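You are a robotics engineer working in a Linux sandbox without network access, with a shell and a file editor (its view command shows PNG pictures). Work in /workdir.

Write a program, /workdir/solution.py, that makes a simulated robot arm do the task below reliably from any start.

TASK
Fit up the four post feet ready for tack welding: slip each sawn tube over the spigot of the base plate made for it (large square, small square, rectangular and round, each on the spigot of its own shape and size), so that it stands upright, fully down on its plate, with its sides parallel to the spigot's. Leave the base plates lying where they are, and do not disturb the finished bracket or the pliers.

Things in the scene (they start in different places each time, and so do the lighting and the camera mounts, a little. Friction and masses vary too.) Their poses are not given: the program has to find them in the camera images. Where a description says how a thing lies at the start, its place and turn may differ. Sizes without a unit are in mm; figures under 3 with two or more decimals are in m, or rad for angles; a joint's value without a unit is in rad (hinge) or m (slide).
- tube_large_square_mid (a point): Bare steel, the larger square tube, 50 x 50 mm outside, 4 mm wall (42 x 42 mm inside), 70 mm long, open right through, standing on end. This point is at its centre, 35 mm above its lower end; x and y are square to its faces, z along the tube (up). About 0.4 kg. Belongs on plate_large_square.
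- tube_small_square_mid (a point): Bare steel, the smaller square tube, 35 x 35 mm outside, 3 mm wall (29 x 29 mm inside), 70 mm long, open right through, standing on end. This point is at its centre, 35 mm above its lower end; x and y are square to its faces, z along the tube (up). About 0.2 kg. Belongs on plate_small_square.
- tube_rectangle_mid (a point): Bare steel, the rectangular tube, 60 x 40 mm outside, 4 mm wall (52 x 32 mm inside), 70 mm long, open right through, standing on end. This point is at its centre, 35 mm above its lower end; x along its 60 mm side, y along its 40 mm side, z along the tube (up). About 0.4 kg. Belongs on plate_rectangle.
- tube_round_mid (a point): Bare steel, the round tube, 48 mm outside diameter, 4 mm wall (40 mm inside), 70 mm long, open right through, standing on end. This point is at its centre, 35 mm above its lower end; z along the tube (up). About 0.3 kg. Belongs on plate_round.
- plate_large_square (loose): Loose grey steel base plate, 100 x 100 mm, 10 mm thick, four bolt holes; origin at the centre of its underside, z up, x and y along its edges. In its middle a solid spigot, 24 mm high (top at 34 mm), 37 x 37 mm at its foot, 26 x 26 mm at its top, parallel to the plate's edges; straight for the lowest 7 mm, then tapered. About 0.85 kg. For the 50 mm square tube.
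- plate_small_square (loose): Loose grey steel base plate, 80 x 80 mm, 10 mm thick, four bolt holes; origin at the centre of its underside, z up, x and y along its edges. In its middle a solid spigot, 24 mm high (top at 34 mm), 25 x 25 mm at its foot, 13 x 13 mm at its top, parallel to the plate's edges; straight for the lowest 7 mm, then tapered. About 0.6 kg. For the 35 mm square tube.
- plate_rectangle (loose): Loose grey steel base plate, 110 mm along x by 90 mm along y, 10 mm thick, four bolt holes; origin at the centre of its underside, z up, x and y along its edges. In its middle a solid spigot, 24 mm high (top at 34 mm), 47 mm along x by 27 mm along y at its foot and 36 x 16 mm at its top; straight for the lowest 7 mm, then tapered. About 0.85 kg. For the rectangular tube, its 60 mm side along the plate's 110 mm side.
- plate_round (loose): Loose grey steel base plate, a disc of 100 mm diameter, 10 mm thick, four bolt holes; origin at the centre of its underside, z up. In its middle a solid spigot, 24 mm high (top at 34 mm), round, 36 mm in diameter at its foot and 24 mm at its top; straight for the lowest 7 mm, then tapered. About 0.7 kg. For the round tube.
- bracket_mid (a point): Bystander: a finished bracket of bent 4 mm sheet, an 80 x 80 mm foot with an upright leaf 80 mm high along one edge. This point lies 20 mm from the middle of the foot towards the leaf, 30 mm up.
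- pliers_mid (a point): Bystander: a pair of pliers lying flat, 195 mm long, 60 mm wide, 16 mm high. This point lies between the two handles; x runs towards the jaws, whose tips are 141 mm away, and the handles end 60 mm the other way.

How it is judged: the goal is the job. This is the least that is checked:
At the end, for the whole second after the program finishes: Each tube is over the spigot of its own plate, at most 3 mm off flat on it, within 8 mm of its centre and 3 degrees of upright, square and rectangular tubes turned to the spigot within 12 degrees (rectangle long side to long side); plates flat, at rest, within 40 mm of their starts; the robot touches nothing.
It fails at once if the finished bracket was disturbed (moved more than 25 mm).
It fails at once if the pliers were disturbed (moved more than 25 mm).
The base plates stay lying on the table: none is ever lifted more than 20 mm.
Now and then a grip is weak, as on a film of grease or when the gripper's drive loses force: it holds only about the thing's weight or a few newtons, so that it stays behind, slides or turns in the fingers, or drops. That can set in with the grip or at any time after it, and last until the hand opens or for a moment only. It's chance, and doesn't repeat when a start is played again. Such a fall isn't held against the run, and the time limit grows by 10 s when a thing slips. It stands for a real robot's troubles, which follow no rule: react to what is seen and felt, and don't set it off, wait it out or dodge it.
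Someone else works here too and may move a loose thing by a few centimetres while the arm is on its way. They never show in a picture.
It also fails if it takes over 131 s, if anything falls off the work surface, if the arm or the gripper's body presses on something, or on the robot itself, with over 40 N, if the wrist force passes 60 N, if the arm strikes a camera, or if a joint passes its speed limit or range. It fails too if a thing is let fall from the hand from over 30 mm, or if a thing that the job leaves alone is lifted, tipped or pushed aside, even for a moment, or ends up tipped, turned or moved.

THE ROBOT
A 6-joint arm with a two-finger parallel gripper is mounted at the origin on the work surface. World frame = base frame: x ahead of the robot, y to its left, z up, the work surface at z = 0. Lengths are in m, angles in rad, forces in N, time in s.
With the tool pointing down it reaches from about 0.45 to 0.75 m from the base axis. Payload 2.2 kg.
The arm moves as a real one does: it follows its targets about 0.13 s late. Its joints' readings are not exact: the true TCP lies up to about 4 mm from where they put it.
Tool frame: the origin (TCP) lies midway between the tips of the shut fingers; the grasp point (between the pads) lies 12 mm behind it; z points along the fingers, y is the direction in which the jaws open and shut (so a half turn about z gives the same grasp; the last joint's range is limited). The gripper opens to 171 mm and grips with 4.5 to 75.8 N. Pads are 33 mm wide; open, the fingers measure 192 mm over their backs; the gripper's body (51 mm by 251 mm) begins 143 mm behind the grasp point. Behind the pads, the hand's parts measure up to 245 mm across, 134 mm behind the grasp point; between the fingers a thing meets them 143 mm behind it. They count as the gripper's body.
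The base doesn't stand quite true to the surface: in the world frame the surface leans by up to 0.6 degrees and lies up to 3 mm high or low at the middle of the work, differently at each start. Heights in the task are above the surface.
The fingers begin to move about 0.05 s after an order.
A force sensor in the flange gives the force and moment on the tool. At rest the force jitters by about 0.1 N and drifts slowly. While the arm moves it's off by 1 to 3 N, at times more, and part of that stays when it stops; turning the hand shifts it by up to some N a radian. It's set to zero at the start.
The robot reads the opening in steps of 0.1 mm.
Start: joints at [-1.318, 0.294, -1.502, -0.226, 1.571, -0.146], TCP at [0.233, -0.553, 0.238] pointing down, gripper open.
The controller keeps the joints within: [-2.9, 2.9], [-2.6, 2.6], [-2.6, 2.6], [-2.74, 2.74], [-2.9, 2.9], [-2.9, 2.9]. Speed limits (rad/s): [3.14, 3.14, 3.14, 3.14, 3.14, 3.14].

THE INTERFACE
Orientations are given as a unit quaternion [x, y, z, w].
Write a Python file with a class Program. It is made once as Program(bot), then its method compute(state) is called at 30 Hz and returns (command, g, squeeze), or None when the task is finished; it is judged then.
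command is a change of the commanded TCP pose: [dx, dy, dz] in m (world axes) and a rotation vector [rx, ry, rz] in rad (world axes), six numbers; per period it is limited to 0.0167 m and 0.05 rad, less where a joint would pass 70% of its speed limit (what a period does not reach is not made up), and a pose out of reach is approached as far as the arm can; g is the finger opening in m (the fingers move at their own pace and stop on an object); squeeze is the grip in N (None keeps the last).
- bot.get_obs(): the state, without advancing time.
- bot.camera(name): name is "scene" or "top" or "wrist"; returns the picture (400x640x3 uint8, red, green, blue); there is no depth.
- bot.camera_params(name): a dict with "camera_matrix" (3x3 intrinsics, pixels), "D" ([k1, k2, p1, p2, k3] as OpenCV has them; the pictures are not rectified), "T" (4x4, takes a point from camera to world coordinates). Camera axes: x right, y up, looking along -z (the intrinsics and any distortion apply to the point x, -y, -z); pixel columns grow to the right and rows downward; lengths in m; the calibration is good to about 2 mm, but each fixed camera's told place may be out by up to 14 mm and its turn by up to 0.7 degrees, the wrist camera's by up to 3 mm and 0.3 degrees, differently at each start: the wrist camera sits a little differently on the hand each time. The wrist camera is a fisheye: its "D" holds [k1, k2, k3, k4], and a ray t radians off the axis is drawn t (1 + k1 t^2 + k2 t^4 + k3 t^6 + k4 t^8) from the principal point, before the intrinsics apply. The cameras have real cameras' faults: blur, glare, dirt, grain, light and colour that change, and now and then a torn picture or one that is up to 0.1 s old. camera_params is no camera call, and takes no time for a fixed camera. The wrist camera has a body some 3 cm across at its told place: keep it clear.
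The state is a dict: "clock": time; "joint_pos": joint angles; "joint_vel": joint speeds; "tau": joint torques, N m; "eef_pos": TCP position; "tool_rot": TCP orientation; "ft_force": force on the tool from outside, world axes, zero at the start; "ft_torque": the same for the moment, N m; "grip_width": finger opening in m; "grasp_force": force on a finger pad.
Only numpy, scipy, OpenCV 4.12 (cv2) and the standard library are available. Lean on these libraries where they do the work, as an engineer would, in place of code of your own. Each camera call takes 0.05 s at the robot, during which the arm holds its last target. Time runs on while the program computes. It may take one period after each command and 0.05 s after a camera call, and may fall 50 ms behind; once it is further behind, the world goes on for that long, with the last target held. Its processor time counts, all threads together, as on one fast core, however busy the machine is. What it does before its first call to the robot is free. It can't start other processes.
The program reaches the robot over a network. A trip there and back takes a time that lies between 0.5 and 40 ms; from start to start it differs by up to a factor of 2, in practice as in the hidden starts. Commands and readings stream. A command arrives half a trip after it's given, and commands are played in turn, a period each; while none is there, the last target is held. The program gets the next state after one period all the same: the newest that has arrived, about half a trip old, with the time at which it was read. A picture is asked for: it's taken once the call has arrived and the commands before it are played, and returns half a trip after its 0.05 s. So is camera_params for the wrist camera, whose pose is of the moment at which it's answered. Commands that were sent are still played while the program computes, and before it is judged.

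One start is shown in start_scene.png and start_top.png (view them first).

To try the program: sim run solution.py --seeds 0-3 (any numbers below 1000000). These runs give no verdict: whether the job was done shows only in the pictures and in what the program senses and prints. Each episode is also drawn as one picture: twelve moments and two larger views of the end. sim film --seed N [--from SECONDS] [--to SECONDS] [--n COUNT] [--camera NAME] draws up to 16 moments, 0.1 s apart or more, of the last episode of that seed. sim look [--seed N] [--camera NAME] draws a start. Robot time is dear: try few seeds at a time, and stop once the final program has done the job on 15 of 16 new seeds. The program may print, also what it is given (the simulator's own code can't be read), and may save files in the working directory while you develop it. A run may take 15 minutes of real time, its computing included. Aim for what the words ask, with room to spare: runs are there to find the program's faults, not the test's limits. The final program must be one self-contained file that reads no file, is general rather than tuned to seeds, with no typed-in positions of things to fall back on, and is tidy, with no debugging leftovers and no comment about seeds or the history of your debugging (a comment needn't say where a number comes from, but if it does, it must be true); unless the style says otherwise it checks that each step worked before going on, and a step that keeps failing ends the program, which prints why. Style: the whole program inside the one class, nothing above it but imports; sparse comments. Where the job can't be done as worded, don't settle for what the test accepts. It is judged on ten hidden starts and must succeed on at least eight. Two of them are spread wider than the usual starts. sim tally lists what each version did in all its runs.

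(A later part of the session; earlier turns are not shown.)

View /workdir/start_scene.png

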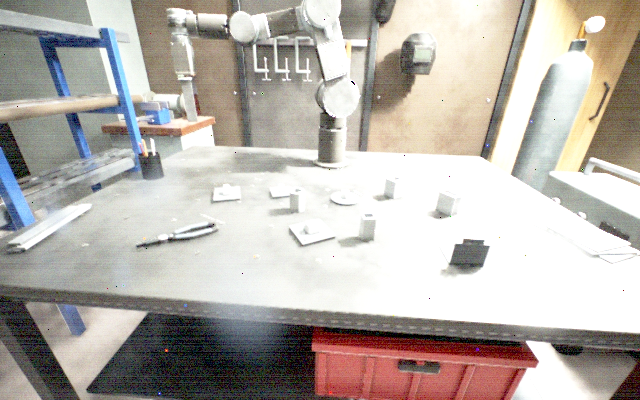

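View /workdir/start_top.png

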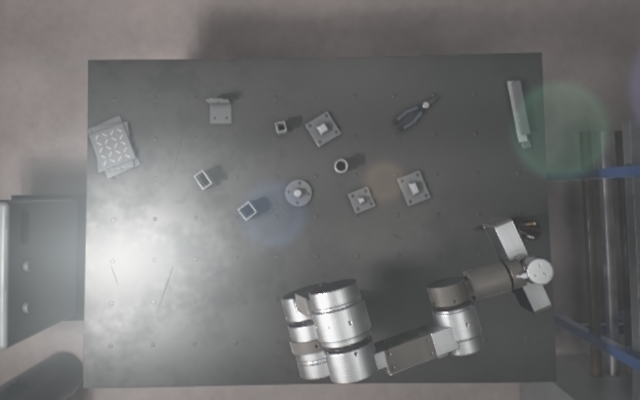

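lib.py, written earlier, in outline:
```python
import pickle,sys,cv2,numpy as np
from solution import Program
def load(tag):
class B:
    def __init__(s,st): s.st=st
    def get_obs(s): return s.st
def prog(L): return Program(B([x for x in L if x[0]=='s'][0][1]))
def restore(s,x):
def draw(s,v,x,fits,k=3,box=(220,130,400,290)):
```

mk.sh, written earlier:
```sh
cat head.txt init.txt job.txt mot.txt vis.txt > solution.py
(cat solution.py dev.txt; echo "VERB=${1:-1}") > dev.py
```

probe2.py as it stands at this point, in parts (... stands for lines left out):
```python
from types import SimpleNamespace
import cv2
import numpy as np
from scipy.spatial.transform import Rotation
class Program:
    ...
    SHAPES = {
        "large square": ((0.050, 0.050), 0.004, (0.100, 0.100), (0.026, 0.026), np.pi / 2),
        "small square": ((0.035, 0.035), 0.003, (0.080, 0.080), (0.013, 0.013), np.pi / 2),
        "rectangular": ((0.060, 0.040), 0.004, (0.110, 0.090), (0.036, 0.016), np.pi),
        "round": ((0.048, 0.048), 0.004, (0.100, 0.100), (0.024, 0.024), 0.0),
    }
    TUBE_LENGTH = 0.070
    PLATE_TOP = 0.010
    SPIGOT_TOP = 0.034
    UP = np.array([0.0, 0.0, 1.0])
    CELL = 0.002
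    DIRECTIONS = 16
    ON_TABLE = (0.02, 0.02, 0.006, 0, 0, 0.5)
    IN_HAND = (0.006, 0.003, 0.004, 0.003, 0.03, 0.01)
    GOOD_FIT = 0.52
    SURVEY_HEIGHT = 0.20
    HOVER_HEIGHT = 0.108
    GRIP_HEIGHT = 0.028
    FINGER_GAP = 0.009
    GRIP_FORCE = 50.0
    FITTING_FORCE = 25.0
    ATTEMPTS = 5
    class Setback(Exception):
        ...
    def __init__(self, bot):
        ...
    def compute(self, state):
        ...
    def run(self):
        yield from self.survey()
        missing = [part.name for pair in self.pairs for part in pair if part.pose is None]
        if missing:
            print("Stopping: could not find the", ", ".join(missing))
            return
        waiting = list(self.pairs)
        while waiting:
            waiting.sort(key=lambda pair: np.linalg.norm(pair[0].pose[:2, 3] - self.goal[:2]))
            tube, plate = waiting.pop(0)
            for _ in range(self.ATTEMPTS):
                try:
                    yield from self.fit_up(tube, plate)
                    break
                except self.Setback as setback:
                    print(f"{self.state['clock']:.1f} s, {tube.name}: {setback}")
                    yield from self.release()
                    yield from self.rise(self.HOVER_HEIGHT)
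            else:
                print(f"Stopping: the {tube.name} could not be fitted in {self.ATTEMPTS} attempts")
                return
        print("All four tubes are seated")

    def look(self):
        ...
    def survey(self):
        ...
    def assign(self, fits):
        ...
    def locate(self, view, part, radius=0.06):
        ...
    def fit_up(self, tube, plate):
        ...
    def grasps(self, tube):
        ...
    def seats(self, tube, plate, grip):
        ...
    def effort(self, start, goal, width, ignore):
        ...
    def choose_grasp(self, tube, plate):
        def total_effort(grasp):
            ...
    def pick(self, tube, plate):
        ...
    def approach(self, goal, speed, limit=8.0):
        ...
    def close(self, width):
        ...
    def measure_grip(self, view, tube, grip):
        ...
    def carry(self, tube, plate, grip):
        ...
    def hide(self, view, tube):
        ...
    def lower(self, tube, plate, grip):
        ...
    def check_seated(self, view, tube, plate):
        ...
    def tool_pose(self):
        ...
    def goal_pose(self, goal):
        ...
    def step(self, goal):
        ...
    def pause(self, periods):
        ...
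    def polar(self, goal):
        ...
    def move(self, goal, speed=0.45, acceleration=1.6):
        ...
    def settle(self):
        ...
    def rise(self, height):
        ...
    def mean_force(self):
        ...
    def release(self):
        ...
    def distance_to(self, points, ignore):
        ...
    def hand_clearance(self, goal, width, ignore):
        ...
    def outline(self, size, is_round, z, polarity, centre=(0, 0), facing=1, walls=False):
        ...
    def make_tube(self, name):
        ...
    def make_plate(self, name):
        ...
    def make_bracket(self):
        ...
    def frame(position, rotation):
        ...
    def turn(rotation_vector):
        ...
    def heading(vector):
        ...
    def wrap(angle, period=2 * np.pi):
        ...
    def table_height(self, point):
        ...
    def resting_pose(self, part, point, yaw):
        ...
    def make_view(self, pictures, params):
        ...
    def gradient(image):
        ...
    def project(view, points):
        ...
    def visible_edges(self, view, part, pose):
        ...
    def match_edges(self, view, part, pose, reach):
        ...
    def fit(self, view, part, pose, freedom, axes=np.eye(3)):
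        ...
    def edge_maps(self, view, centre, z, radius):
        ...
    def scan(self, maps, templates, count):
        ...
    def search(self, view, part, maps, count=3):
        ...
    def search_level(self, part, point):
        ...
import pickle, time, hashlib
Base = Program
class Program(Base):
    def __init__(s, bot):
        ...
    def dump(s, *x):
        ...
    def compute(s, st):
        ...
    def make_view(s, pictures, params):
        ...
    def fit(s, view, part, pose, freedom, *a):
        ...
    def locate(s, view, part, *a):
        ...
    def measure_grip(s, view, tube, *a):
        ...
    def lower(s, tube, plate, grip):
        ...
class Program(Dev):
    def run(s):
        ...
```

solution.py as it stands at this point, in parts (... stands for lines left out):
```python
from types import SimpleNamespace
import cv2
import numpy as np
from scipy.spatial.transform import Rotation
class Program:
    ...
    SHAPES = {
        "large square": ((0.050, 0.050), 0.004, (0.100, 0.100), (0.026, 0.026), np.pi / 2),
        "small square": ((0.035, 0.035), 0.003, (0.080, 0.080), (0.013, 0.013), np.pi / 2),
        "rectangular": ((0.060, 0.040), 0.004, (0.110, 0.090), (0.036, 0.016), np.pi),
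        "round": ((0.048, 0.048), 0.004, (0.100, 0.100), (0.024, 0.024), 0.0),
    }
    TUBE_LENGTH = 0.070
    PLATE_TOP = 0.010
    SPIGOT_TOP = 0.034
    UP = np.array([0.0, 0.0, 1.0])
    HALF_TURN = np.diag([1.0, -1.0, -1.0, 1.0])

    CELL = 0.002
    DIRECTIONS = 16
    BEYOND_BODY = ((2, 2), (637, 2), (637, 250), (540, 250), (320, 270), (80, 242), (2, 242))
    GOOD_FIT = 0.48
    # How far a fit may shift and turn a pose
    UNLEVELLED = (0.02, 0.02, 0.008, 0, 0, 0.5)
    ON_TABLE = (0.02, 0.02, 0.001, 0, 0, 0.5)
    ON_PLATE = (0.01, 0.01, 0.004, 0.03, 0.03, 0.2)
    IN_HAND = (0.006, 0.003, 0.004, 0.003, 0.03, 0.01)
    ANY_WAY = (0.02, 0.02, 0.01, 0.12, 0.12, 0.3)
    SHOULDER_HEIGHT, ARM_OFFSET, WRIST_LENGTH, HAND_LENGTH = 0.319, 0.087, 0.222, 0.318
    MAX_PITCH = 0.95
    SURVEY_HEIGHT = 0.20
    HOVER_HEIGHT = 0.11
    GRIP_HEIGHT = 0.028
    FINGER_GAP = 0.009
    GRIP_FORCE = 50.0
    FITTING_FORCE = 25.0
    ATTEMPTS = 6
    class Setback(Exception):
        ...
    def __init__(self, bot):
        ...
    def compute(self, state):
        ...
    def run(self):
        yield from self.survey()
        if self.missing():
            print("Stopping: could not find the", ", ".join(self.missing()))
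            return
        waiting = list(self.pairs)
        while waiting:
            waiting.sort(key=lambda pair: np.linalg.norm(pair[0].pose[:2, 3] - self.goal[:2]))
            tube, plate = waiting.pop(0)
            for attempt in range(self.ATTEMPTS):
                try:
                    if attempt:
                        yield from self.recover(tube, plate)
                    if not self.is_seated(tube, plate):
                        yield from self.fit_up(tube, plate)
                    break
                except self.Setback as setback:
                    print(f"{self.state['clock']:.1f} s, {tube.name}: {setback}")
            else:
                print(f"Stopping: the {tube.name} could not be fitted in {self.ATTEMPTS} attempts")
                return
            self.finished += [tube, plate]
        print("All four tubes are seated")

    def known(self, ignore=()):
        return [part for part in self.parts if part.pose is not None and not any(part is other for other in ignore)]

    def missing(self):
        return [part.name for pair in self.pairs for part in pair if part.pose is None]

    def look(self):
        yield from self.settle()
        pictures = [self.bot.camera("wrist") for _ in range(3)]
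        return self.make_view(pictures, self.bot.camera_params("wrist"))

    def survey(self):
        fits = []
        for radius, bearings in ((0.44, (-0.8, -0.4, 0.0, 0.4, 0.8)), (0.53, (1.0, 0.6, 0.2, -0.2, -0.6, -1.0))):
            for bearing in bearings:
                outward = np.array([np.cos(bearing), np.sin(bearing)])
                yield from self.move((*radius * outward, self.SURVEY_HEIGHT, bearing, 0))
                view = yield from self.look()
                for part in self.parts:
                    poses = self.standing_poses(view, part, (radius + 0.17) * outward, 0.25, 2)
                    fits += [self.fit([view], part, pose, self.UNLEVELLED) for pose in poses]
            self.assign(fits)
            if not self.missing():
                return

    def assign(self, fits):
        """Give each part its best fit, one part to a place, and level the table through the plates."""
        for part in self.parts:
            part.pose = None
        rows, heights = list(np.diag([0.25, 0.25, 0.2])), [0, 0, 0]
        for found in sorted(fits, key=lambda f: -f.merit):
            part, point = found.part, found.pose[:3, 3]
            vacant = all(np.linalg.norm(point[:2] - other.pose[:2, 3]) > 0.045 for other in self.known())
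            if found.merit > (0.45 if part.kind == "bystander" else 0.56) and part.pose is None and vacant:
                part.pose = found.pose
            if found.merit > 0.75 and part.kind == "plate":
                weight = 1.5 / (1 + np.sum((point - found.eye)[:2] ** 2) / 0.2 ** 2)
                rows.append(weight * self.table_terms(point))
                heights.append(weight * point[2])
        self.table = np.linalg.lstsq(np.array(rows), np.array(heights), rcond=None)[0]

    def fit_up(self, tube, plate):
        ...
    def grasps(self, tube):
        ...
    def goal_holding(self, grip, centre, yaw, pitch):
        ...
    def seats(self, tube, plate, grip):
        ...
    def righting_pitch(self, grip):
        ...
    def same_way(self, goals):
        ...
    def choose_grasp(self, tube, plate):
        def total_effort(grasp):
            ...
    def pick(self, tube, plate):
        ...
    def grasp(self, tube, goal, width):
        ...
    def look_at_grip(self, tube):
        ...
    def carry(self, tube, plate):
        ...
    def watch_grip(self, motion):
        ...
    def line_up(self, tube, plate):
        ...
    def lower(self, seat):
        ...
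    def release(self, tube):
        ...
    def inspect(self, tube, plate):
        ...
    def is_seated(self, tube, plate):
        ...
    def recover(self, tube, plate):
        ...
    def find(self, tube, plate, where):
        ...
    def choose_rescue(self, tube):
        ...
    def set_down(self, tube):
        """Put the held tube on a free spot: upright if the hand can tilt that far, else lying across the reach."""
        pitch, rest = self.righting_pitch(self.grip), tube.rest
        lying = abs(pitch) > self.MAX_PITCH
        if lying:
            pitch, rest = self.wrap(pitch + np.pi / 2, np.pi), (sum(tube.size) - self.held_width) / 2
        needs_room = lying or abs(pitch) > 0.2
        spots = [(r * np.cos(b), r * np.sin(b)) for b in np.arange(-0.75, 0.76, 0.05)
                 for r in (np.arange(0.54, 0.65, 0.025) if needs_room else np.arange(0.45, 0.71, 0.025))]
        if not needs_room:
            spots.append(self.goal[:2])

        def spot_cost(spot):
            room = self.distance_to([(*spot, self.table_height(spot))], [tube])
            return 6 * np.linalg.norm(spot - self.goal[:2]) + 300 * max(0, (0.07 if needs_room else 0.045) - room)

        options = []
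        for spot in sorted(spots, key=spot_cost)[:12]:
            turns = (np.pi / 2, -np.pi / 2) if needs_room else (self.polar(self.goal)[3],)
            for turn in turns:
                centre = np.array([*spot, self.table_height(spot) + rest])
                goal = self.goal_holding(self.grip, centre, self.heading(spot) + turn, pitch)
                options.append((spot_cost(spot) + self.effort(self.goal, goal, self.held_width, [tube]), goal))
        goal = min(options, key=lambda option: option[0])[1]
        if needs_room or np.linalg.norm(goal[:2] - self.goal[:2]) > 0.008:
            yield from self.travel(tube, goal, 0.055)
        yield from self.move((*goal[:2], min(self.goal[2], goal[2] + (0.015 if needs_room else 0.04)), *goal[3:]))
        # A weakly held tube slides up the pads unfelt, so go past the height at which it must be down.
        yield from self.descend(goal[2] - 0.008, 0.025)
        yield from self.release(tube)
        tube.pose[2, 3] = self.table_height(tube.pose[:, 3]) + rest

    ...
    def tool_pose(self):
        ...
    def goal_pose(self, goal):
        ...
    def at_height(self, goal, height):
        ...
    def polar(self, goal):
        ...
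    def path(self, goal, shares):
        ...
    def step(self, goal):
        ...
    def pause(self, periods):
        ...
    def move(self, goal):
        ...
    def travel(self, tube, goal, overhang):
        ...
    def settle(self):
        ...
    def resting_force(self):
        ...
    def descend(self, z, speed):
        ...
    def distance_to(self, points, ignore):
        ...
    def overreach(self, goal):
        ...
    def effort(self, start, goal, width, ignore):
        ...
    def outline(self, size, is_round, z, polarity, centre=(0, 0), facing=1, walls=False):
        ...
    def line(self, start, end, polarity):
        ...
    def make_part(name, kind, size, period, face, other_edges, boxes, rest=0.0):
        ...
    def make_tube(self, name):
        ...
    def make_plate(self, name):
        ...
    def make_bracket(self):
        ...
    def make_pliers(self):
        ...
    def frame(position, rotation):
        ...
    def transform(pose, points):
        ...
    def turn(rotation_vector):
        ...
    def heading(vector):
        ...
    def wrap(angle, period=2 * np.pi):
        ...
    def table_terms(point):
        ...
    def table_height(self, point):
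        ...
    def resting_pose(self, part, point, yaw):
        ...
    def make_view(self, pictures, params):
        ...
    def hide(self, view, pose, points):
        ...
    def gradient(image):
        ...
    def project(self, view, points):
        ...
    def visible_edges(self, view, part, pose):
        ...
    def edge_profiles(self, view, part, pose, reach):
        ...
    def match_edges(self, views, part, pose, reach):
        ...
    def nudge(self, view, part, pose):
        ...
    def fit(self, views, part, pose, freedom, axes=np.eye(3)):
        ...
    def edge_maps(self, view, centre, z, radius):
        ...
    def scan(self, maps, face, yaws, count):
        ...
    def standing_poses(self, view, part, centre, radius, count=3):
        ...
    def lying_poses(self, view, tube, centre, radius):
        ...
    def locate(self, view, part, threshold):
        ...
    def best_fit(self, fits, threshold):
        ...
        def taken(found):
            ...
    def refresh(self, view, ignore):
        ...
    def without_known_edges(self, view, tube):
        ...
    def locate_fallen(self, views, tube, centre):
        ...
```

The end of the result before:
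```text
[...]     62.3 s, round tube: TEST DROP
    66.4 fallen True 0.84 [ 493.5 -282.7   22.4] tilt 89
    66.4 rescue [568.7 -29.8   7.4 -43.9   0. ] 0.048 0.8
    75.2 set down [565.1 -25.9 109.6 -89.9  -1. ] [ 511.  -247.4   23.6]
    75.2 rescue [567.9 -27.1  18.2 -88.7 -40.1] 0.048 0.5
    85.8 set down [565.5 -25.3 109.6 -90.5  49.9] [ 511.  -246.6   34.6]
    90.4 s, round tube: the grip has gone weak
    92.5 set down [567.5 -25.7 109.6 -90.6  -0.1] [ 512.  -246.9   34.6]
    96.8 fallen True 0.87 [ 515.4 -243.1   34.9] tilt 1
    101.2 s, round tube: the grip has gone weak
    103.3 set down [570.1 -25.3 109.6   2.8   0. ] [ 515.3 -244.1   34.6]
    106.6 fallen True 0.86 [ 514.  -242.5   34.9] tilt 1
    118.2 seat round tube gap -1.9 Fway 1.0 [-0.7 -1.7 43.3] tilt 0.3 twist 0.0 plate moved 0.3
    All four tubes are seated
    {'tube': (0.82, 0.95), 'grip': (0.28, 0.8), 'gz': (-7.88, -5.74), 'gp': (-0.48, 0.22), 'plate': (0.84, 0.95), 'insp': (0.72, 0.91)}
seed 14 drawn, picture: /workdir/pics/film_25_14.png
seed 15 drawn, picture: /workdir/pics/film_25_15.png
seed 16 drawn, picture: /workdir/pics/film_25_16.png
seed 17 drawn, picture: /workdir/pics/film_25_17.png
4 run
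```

```bash
cd /workdir; python3 - <<'E'
from lib import *
ims=[]
for t in '561ff 7e351 6c1e0 3e18b'.split():
    L=load(t);s=prog(L);V=[x for x in L if x[0]=='v'];x=V[3];v=restore(s,x);b=s.parts[8]
    f=max([s.fit([v],b,p,s.UNLEVELLED) for p in s.standing_poses(v,b,(.72,.34),.06,4)],key=lambda f:f.merit)
    print(t,f.merit,f.pose[:3,3]*1e3,np.degrees(s.heading(f.pose[:,0])))
    ims.append(draw(s,v,x,[(b,f.pose)],2.5,(220,0,400,160)))
G=[]
for t in 'a5d8c 561ff c4fec'.split():
    L=load(t);s=prog(L);N={p.name:p for p in s.parts}
    for i,x in enumerate(L):
        if x[0]=='v' and L[i+1][0]=='f' and L[i+1][5]==s.IN_HAND:
            F=L[i+1:i+7]; G.append((F[0][3],t,x,F))
G.sort(key=lambda g:g[0])
for sc,t,x,F in G[:4]:
    v=restore(s,x); print(t,x[1]['clock'],[round(f[3],2) for f in F]); v.clear=v.beyond_body
    ims.append(draw(s,v,x,[(N[F[0][1]],F[0][2])],2.5))
print(sorted(round(float(max(f[3] for f in g[3][1:])-g[0]),2) for g in G)[-10:])
sheet(ims)
E
```

View /workdir/m.png

```text
561ff 0.4602572970130472 [694.1 322.5  -1.9] -1.225228115350033
7e351 0.42930388188008506 [698.4 383.5  -2.2] 30.626278069959454
6c1e0 0.6189708485200308 [694.6 327.7  -5.2] 0.5308436504052738
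3e18b 0.6383679111448154 [702.3 353.5  -5.7] -2.0509201533316586
c4fec 26.3333 [np.float64(0.63), np.float64(0.53), np.float64(0.48), np.float64(0.52), np.float64(0.41), np.float64(0.28)]
c4fec 38.8833 [np.float64(0.64), np.float64(0.54), np.float64(0.39), np.float64(0.36), np.float64(0.51), np.float64(0.57)]
561ff 110.5667 [np.float64(0.64), np.float64(0.53), np.float64(0.52), np.float64(0.35), np.float64(0.44), np.float64(0.56)]
561ff 108.9667 [np.float64(0.65), np.float64(0.54), np.float64(0.51), np.float64(0.34), np.float64(0.38), np.float64(0.59)]
[-0.02, -0.02, -0.02, -0.02, -0.01, -0.0, -0.0, 0.01, 0.01, 0.02]
```

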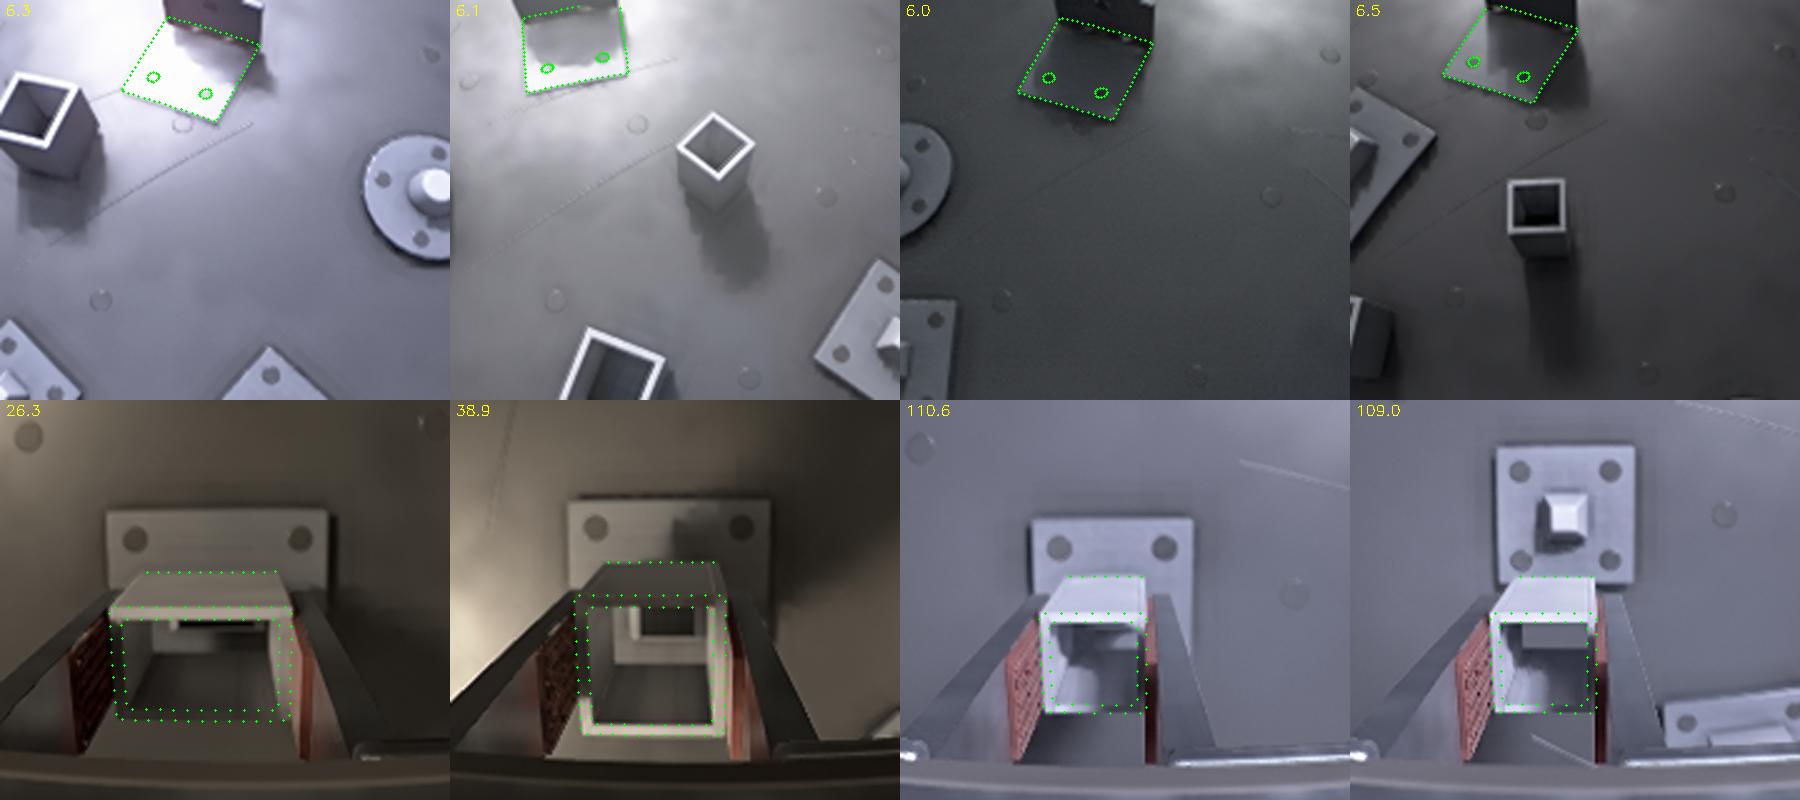

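```bash
cd /workdir; python3 - <<'E'
def rep(f,*P):
    s=open(f).read()
    for a,b in zip(P[::2],P[1::2]):
        assert s.count(a)==1,a
        s=s.replace(a,b)
    open(f,'w').write(s)
rep('job.txt','(0.45 if part.kind','(0.38 if part.kind',
'''            if not self.missing():
                return
''','''            if len(self.known()) == len(self.parts):
                return
''',
'''        if self.missing():
            print("Stopping: could not find the", ", ".join(self.missing()))
''','''        missing = [part.name for pair in self.pairs for part in pair if part.pose is None]
        if missing:
            print("Stopping: could not find the", ", ".join(missing))
''',
'''    def missing(self):
        return [part.name for pair in self.pairs for part in pair if part.pose is None]

''','',
'''            yield from self.travel(tube, goal, 0.055)
''','''            yield from self.travel(tube, goal, 0.055)
            yield from self.settle()
''')
rep('init.txt','    CELL = 0.002\n    DIRECTIONS = 16\n','    CELL = 0.002\n    DIRECTIONS = 16\n    # The part of the wrist picture that the gripper\'s body leaves free\n')
E
sh mk.sh 0; wc solution.py; awk 'length>120' solution.py; sed -n 1,135p solution.py; sim run solution.py --seeds 100-103
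```

```text
  854  5223 45943 solution.py
        return SimpleNamespace(part=part, pose=pose, score=score, seen=seen, merit=score * np.sqrt(seen), eye=views[0].eye)
from types import SimpleNamespace

import cv2
import numpy as np
from scipy.spatial.transform import Rotation


class Program:
    """Finds the parts with the wrist camera by their edges, then fits each tube over its spigot."""

    # name: tube outside, wall, plate, spigot top, turn that maps the shape onto itself (0: round)
    SHAPES = {
        "large square": ((0.050, 0.050), 0.004, (0.100, 0.100), (0.026, 0.026), np.pi / 2),
        "small square": ((0.035, 0.035), 0.003, (0.080, 0.080), (0.013, 0.013), np.pi / 2),
        "rectangular": ((0.060, 0.040), 0.004, (0.110, 0.090), (0.036, 0.016), np.pi),
        "round": ((0.048, 0.048), 0.004, (0.100, 0.100), (0.024, 0.024), 0.0),
    }
    TUBE_LENGTH = 0.070
    PLATE_TOP = 0.010
    SPIGOT_TOP = 0.034
    UP = np.array([0.0, 0.0, 1.0])
    HALF_TURN = np.diag([1.0, -1.0, -1.0, 1.0])

    CELL = 0.002
    DIRECTIONS = 16
    # The part of the wrist picture that the gripper's body leaves free
    BEYOND_BODY = ((2, 2), (637, 2), (637, 250), (540, 250), (320, 270), (80, 242), (2, 242))
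    GOOD_FIT = 0.48
    # How far a fit may shift and turn a pose
    UNLEVELLED = (0.02, 0.02, 0.008, 0, 0, 0.5)
    ON_TABLE = (0.02, 0.02, 0.001, 0, 0, 0.5)
    ON_PLATE = (0.01, 0.01, 0.004, 0.03, 0.03, 0.2)
    IN_HAND = (0.006, 0.003, 0.004, 0.003, 0.03, 0.01)
    ANY_WAY = (0.02, 0.02, 0.01, 0.12, 0.12, 0.3)

    SHOULDER_HEIGHT, ARM_OFFSET, WRIST_LENGTH, HAND_LENGTH = 0.319, 0.087, 0.222, 0.318
    MAX_PITCH = 0.95
    SURVEY_HEIGHT = 0.20
    HOVER_HEIGHT = 0.11
    GRIP_HEIGHT = 0.028
    FINGER_GAP = 0.009
    GRIP_FORCE = 50.0
    FITTING_FORCE = 25.0
    ATTEMPTS = 6

    class Setback(Exception):
        """A step did not work; the tube is tried again."""

    def __init__(self, bot):
        cv2.setNumThreads(1)
        self.pairs = [(self.make_tube(name), self.make_plate(name)) for name in self.SHAPES]
        self.parts = [part for pair in self.pairs for part in pair] + [self.make_bracket(), self.make_pliers()]
        self.finished = []
        self.table = np.zeros(3)
        self.bot = bot
        self.state = bot.get_obs()
        self.sent = self.tool_pose()
        self.goal = np.r_[self.sent[:3, 3], self.heading(self.sent[:, 0]), 0.0]
        self.stride = np.zeros(3)
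        self.opening, self.squeeze = 0.07, self.GRIP_FORCE
        self.held_width = None
        self.grip = None  # pose of the held tube in the tool frame
        self.steps = self.run()

    def compute(self, state):
        self.state = state
        return next(self.steps, None)

    # ---- The job

    def run(self):
        yield from self.survey()
        missing = [part.name for pair in self.pairs for part in pair if part.pose is None]
        if missing:
            print("Stopping: could not find the", ", ".join(missing))
            return
        waiting = list(self.pairs)
        while waiting:
            waiting.sort(key=lambda pair: np.linalg.norm(pair[0].pose[:2, 3] - self.goal[:2]))
            tube, plate = waiting.pop(0)
            for attempt in range(self.ATTEMPTS):
                try:
                    if attempt:
                        yield from self.recover(tube, plate)
                    if not self.is_seated(tube, plate):
                        yield from self.fit_up(tube, plate)
                    break
                except self.Setback as setback:
                    print(f"{self.state['clock']:.1f} s, {tube.name}: {setback}")
            else:
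                print(f"Stopping: the {tube.name} could not be fitted in {self.ATTEMPTS} attempts")
                return
            self.finished += [tube, plate]
        print("All four tubes are seated")

    def known(self, ignore=()):
        return [part for part in self.parts if part.pose is not None and not any(part is other for other in ignore)]

    def look(self):
        yield from self.settle()
        pictures = [self.bot.camera("wrist") for _ in range(3)]
        return self.make_view(pictures, self.bot.camera_params("wrist"))

    def survey(self):
        fits = []
        for radius, bearings in ((0.44, (-0.8, -0.4, 0.0, 0.4, 0.8)), (0.53, (1.0, 0.6, 0.2, -0.2, -0.6, -1.0))):
            for bearing in bearings:
                outward = np.array([np.cos(bearing), np.sin(bearing)])
                yield from self.move((*radius * outward, self.SURVEY_HEIGHT, bearing, 0))
                view = yield from self.look()
                for part in self.parts:
                    poses = self.standing_poses(view, part, (radius + 0.17) * outward, 0.25, 2)
                    fits += [self.fit([view], part, pose, self.UNLEVELLED) for pose in poses]
            self.assign(fits)
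            if len(self.known()) == len(self.parts):
                return

    def assign(self, fits):
        """Give each part its best fit, one part to a place, and level the table through the plates."""
        for part in self.parts:
            part.pose = None
        rows, heights = list(np.diag([0.25, 0.25, 0.2])), [0, 0, 0]
        for found in sorted(fits, key=lambda f: -f.merit):
            part, point = found.part, found.pose[:3, 3]
            vacant = all(np.linalg.norm(point[:2] - other.pose[:2, 3]) > 0.045 for other in self.known())
            if found.merit > (0.38 if part.kind == "bystander" else 0.56) and part.pose is None and vacant:
                part.pose = found.pose
            if found.merit > 0.75 and part.kind == "plate":
                weight = 1.5 / (1 + np.sum((point - found.eye)[:2] ** 2) / 0.2 ** 2)
                rows.append(weight * self.table_terms(point))
                heights.append(weight * point[2])
        self.table = np.linalg.lstsq(np.array(rows), np.array(heights), rcond=None)[0]

    def fit_up(self, tube, plate):
        yield from self.pick(tube, plate)
seed 100: ran (59.54 s, 1.39 s of it while the program computed)
  peaks (forces smoothed over 0.04 s; joint_speed as a share of its limit): {'wrist_N': 11.64, 'joint_speed': 0.42}
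  printed:
    All four tubes are seated
seed 101: ran (63.25 s, 1.39 s of it while the program computed)
  peaks (forces smoothed over 0.04 s; joint_speed as a share of its limit): {'wrist_N': 12.18, 'joint_speed': 0.5}
  printed:
    All four tubes are seated
seed 102: ran (63.22 s, 1.44 s of it while the program computed)
  peaks (forces smoothed over 0.04 s; joint_speed as a share of its limit): {'wrist_N': 13.33, 'joint_speed': 0.6}; upsets: ['tube_large_square was moved 26 mm at 9.4 s']
  printed:
    All four tubes are seated
seed 103: ran (64.12 s, 1.41 s of it while the program computed)
  peaks (forces smoothed over 0.04 s; joint_speed as a share of its limit): {'wrist_N': 11.15, 'joint_speed': 0.35}; upsets: ['tube_large_square was moved 18 mm at 4.3 s']
  printed:
    All four tubes are seated
seed 100 drawn, picture: /workdir/pics/film_29_100.png
seed 101 drawn, picture: /workdir/pics/film_29_101.png
seed 102 drawn, picture: /workdir/pics/film_29_102.png
seed 103 drawn, picture: /workdir/pics/film_29_103.png
4 run
```

```bash
cd /workdir; sim run solution.py --seeds 104-107 | grep -v drawn; cat > ends.py <<'E'
import cv2,sys,glob,numpy as np
I=[]
for s in range(int(sys.argv[1]),int(sys.argv[2])+1):
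    im=cv2.imread(sorted(glob.glob(f'pics/film_*_{s}.png'))[-1])
    a=cv2.resize(im[70:190,:300],(520,208),interpolation=cv2.INTER_CUBIC); b=cv2.resize(im[520:640,900:],(520,208),interpolation=cv2.INTER_CUBIC)
    t=cv2.resize(im[810:1018,730:1080],None,fx=2,fy=2,interpolation=cv2.INTER_CUBIC); cv2.putText(t,str(s),(5,20),0,.7,(0,255,255))
    I.append(np.hstack([np.vstack([a,b]),t]))
cv2.imwrite('m.png',cv2.resize(np.vstack([np.hstack(I[i:i+2]) for i in range(0,len(I),2)]),None,fx=.82,fy=.82,interpolation=cv2.INTER_AREA))
E
python3 ends.py 100 107
```

View /workdir/m.png

```text
seed 104: ran (73.24 s, 1.72 s of it while the program computed)
  peaks (forces smoothed over 0.04 s; joint_speed as a share of its limit): {'wrist_N': 11.5, 'joint_speed': 0.47}
  printed:
    14.1 s, round tube: the grip has gone weak
    All four tubes are seated
seed 105: ran (74.93 s, 3.4 s of it while the program computed)
  peaks (forces smoothed over 0.04 s; joint_speed as a share of its limit): {'wrist_N': 9.53, 'joint_speed': 0.39}; upsets: ['tube_large_square was moved 29 mm at 5.6 s']
  printed:
    All four tubes are seated
seed 106: ran (58.34 s, 1.38 s of it while the program computed)
  peaks (forces smoothed over 0.04 s; joint_speed as a share of its limit): {'wrist_N': 10.15, 'joint_speed': 0.42}
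  printed:
    All four tubes are seated
seed 107: ran (64.95 s, 1.68 s of it while the program computed)
  peaks (forces smoothed over 0.04 s; joint_speed as a share of its limit): {'wrist_N': 8.46, 'joint_speed': 0.55}
  printed:
    All four tubes are seated
4 run
```

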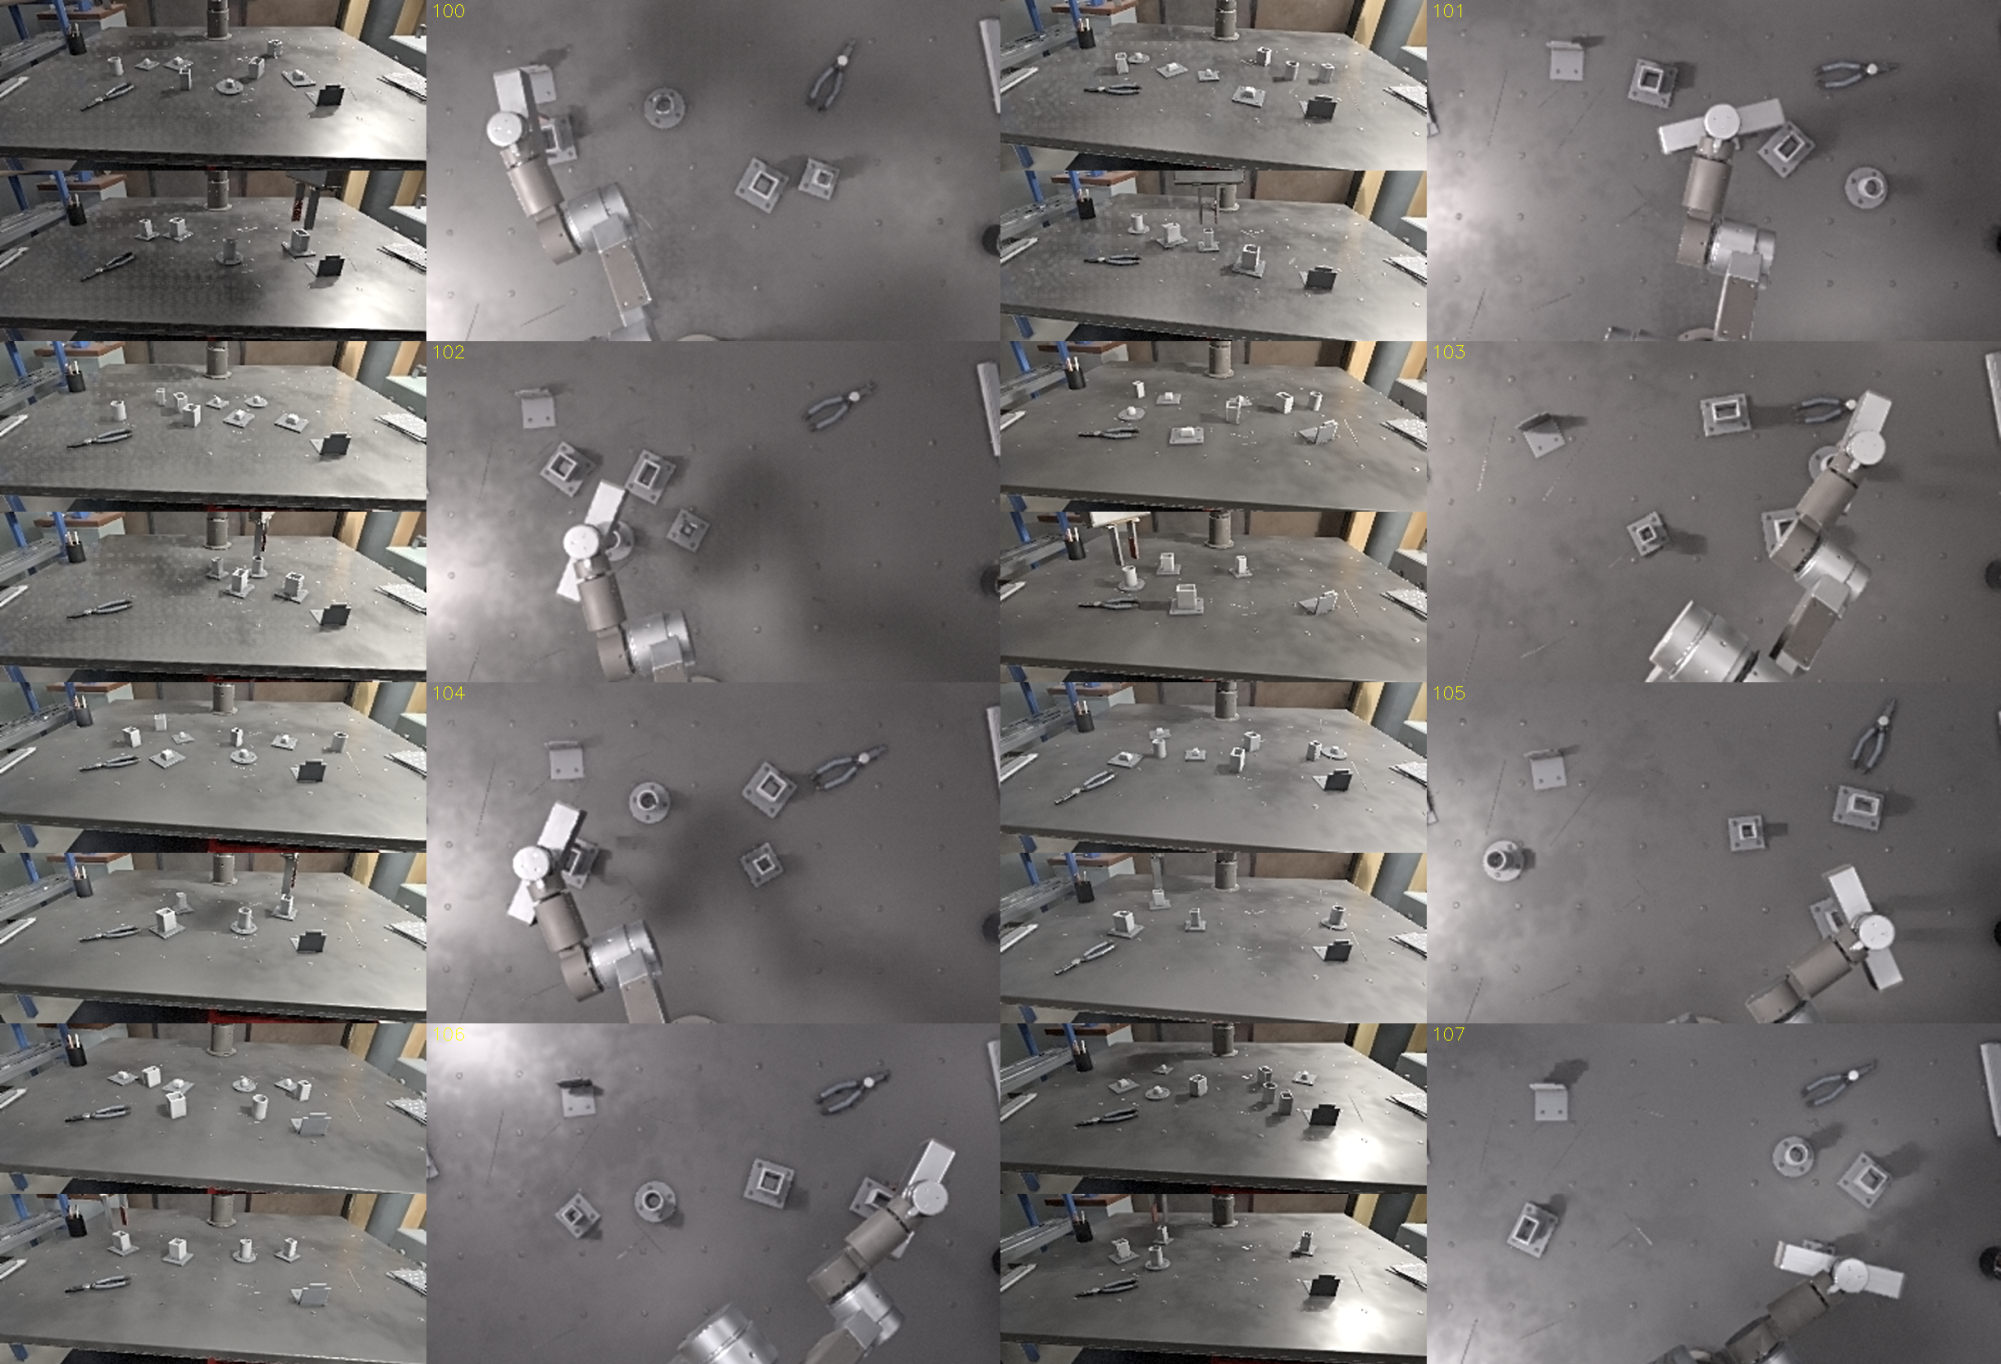

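```bash
cd /workdir; sim run solution.py --seeds 108-111 | grep -v drawn; sim run solution.py --seeds 112-115 | grep -v drawn; python3 ends.py 108 115; sim tally
```

View /workdir/m.png

```text
seed 108: ran (70.96 s, 1.78 s of it while the program computed)
  peaks (forces smoothed over 0.04 s; joint_speed as a share of its limit): {'wrist_N': 10.19, 'joint_speed': 0.55}; upsets: ['tube_large_square was moved 27 mm at 50.3 s']
  printed:
    38.2 s, small square tube: the grip has gone weak
    All four tubes are seated
seed 109: ran (59.66 s, 1.49 s of it while the program computed)
  peaks (forces smoothed over 0.04 s; joint_speed as a share of its limit): {'wrist_N': 14.34, 'joint_speed': 0.55}
  printed:
    All four tubes are seated
seed 110: ran (58.72 s, 1.48 s of it while the program computed)
  peaks (forces smoothed over 0.04 s; joint_speed as a share of its limit): {'wrist_N': 13.9, 'joint_speed': 0.44}
  printed:
    All four tubes are seated
seed 111: ran (64.2 s, 1.46 s of it while the program computed)
  peaks (forces smoothed over 0.04 s; joint_speed as a share of its limit): {'wrist_N': 13.89, 'joint_speed': 0.52}
  printed:
    All four tubes are seated
4 run
seed 112: ran (78.45 s, 1.69 s of it while the program computed)
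  peaks (forces smoothed over 0.04 s; joint_speed as a share of its limit): {'wrist_N': 16.72, 'joint_speed': 0.59}
  printed:
    28.7 s, rectangular tube: the grip has gone weak
    All four tubes are seated
seed 113: ran (58.59 s, 1.77 s of it while the program computed)
  peaks (forces smoothed over 0.04 s; joint_speed as a share of its limit): {'wrist_N': 12.65, 'joint_speed': 0.5}
  printed:
    All four tubes are seated
seed 114: ran (70.68 s, 3.04 s of it while the program computed)
  peaks (forces smoothed over 0.04 s; joint_speed as a share of its limit): {'wrist_N': 10.27, 'joint_speed': 0.41}
  printed:
    All four tubes are seated
seed 115: ran (62.16 s, 1.6 s of it while the program computed)
  peaks (forces smoothed over 0.04 s; joint_speed as a share of its limit): {'wrist_N': 10.82, 'joint_speed': 0.37}
  printed:
    All four tubes are seated
4 run
version 1, probe0.py: 1 runs, on seeds 0; peak wrist force 0 N, highest fall 0 mm, largest shift of a thing to be left alone 0 mm
version 2, probe1.py: 6 runs, on seeds 0-5; peak wrist force 3 N, highest fall 0 mm, largest shift of a thing to be left alone 0 mm
version 3, dev.py: 2 runs, on seeds 0-1; peak wrist force 10 N, highest fall 71 mm, largest shift of a thing to be left alone 2 mm
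version 4, probe2.py: 4 runs, on seeds 6-9; peak wrist force 8 N, highest fall 59 mm, largest shift of a thing to be left alone 17 mm
version 5, dev.py: 4 runs, on seeds 1-4; peak wrist force 12 N, highest fall 0 mm, largest shift of a thing to be left alone 1 mm
version 6, drop.py: 4 runs, on seeds 10-13; peak wrist force 14 N, highest fall 81 mm, largest shift of a thing to be left alone 2 mm
version 7, fault.py: 4 runs, on seeds 14-17; peak wrist force 18 N, highest fall 53 mm, largest shift of a thing to be left alone 5 mm
version 8, solution.py as it stands: 16 runs, on seeds 100-115; peak wrist force 17 N, highest fall 0 mm, largest shift of a thing to be left alone 2 mm
```

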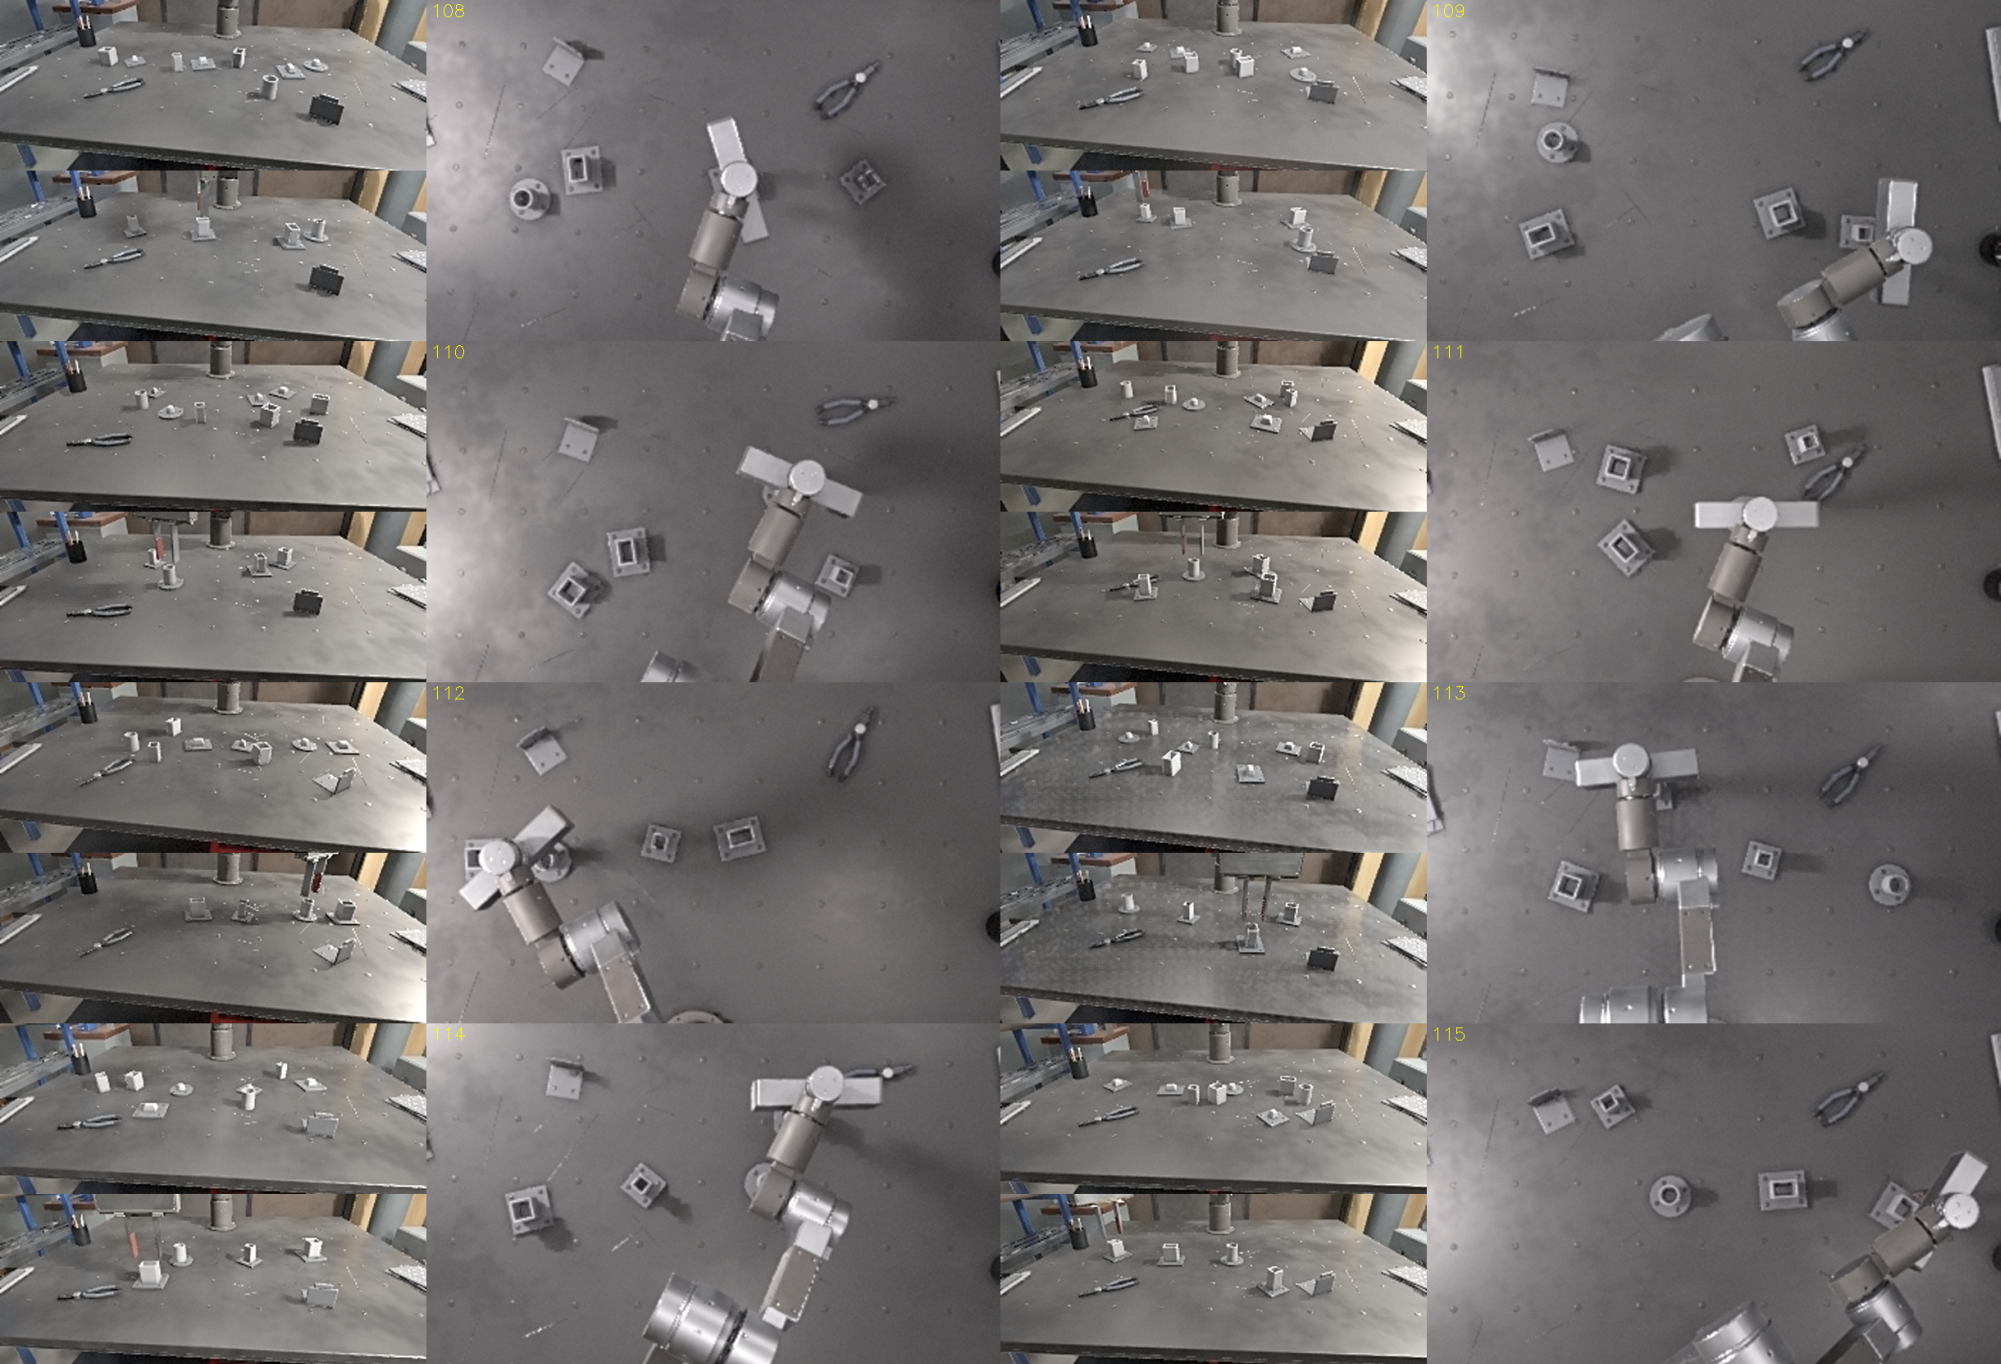

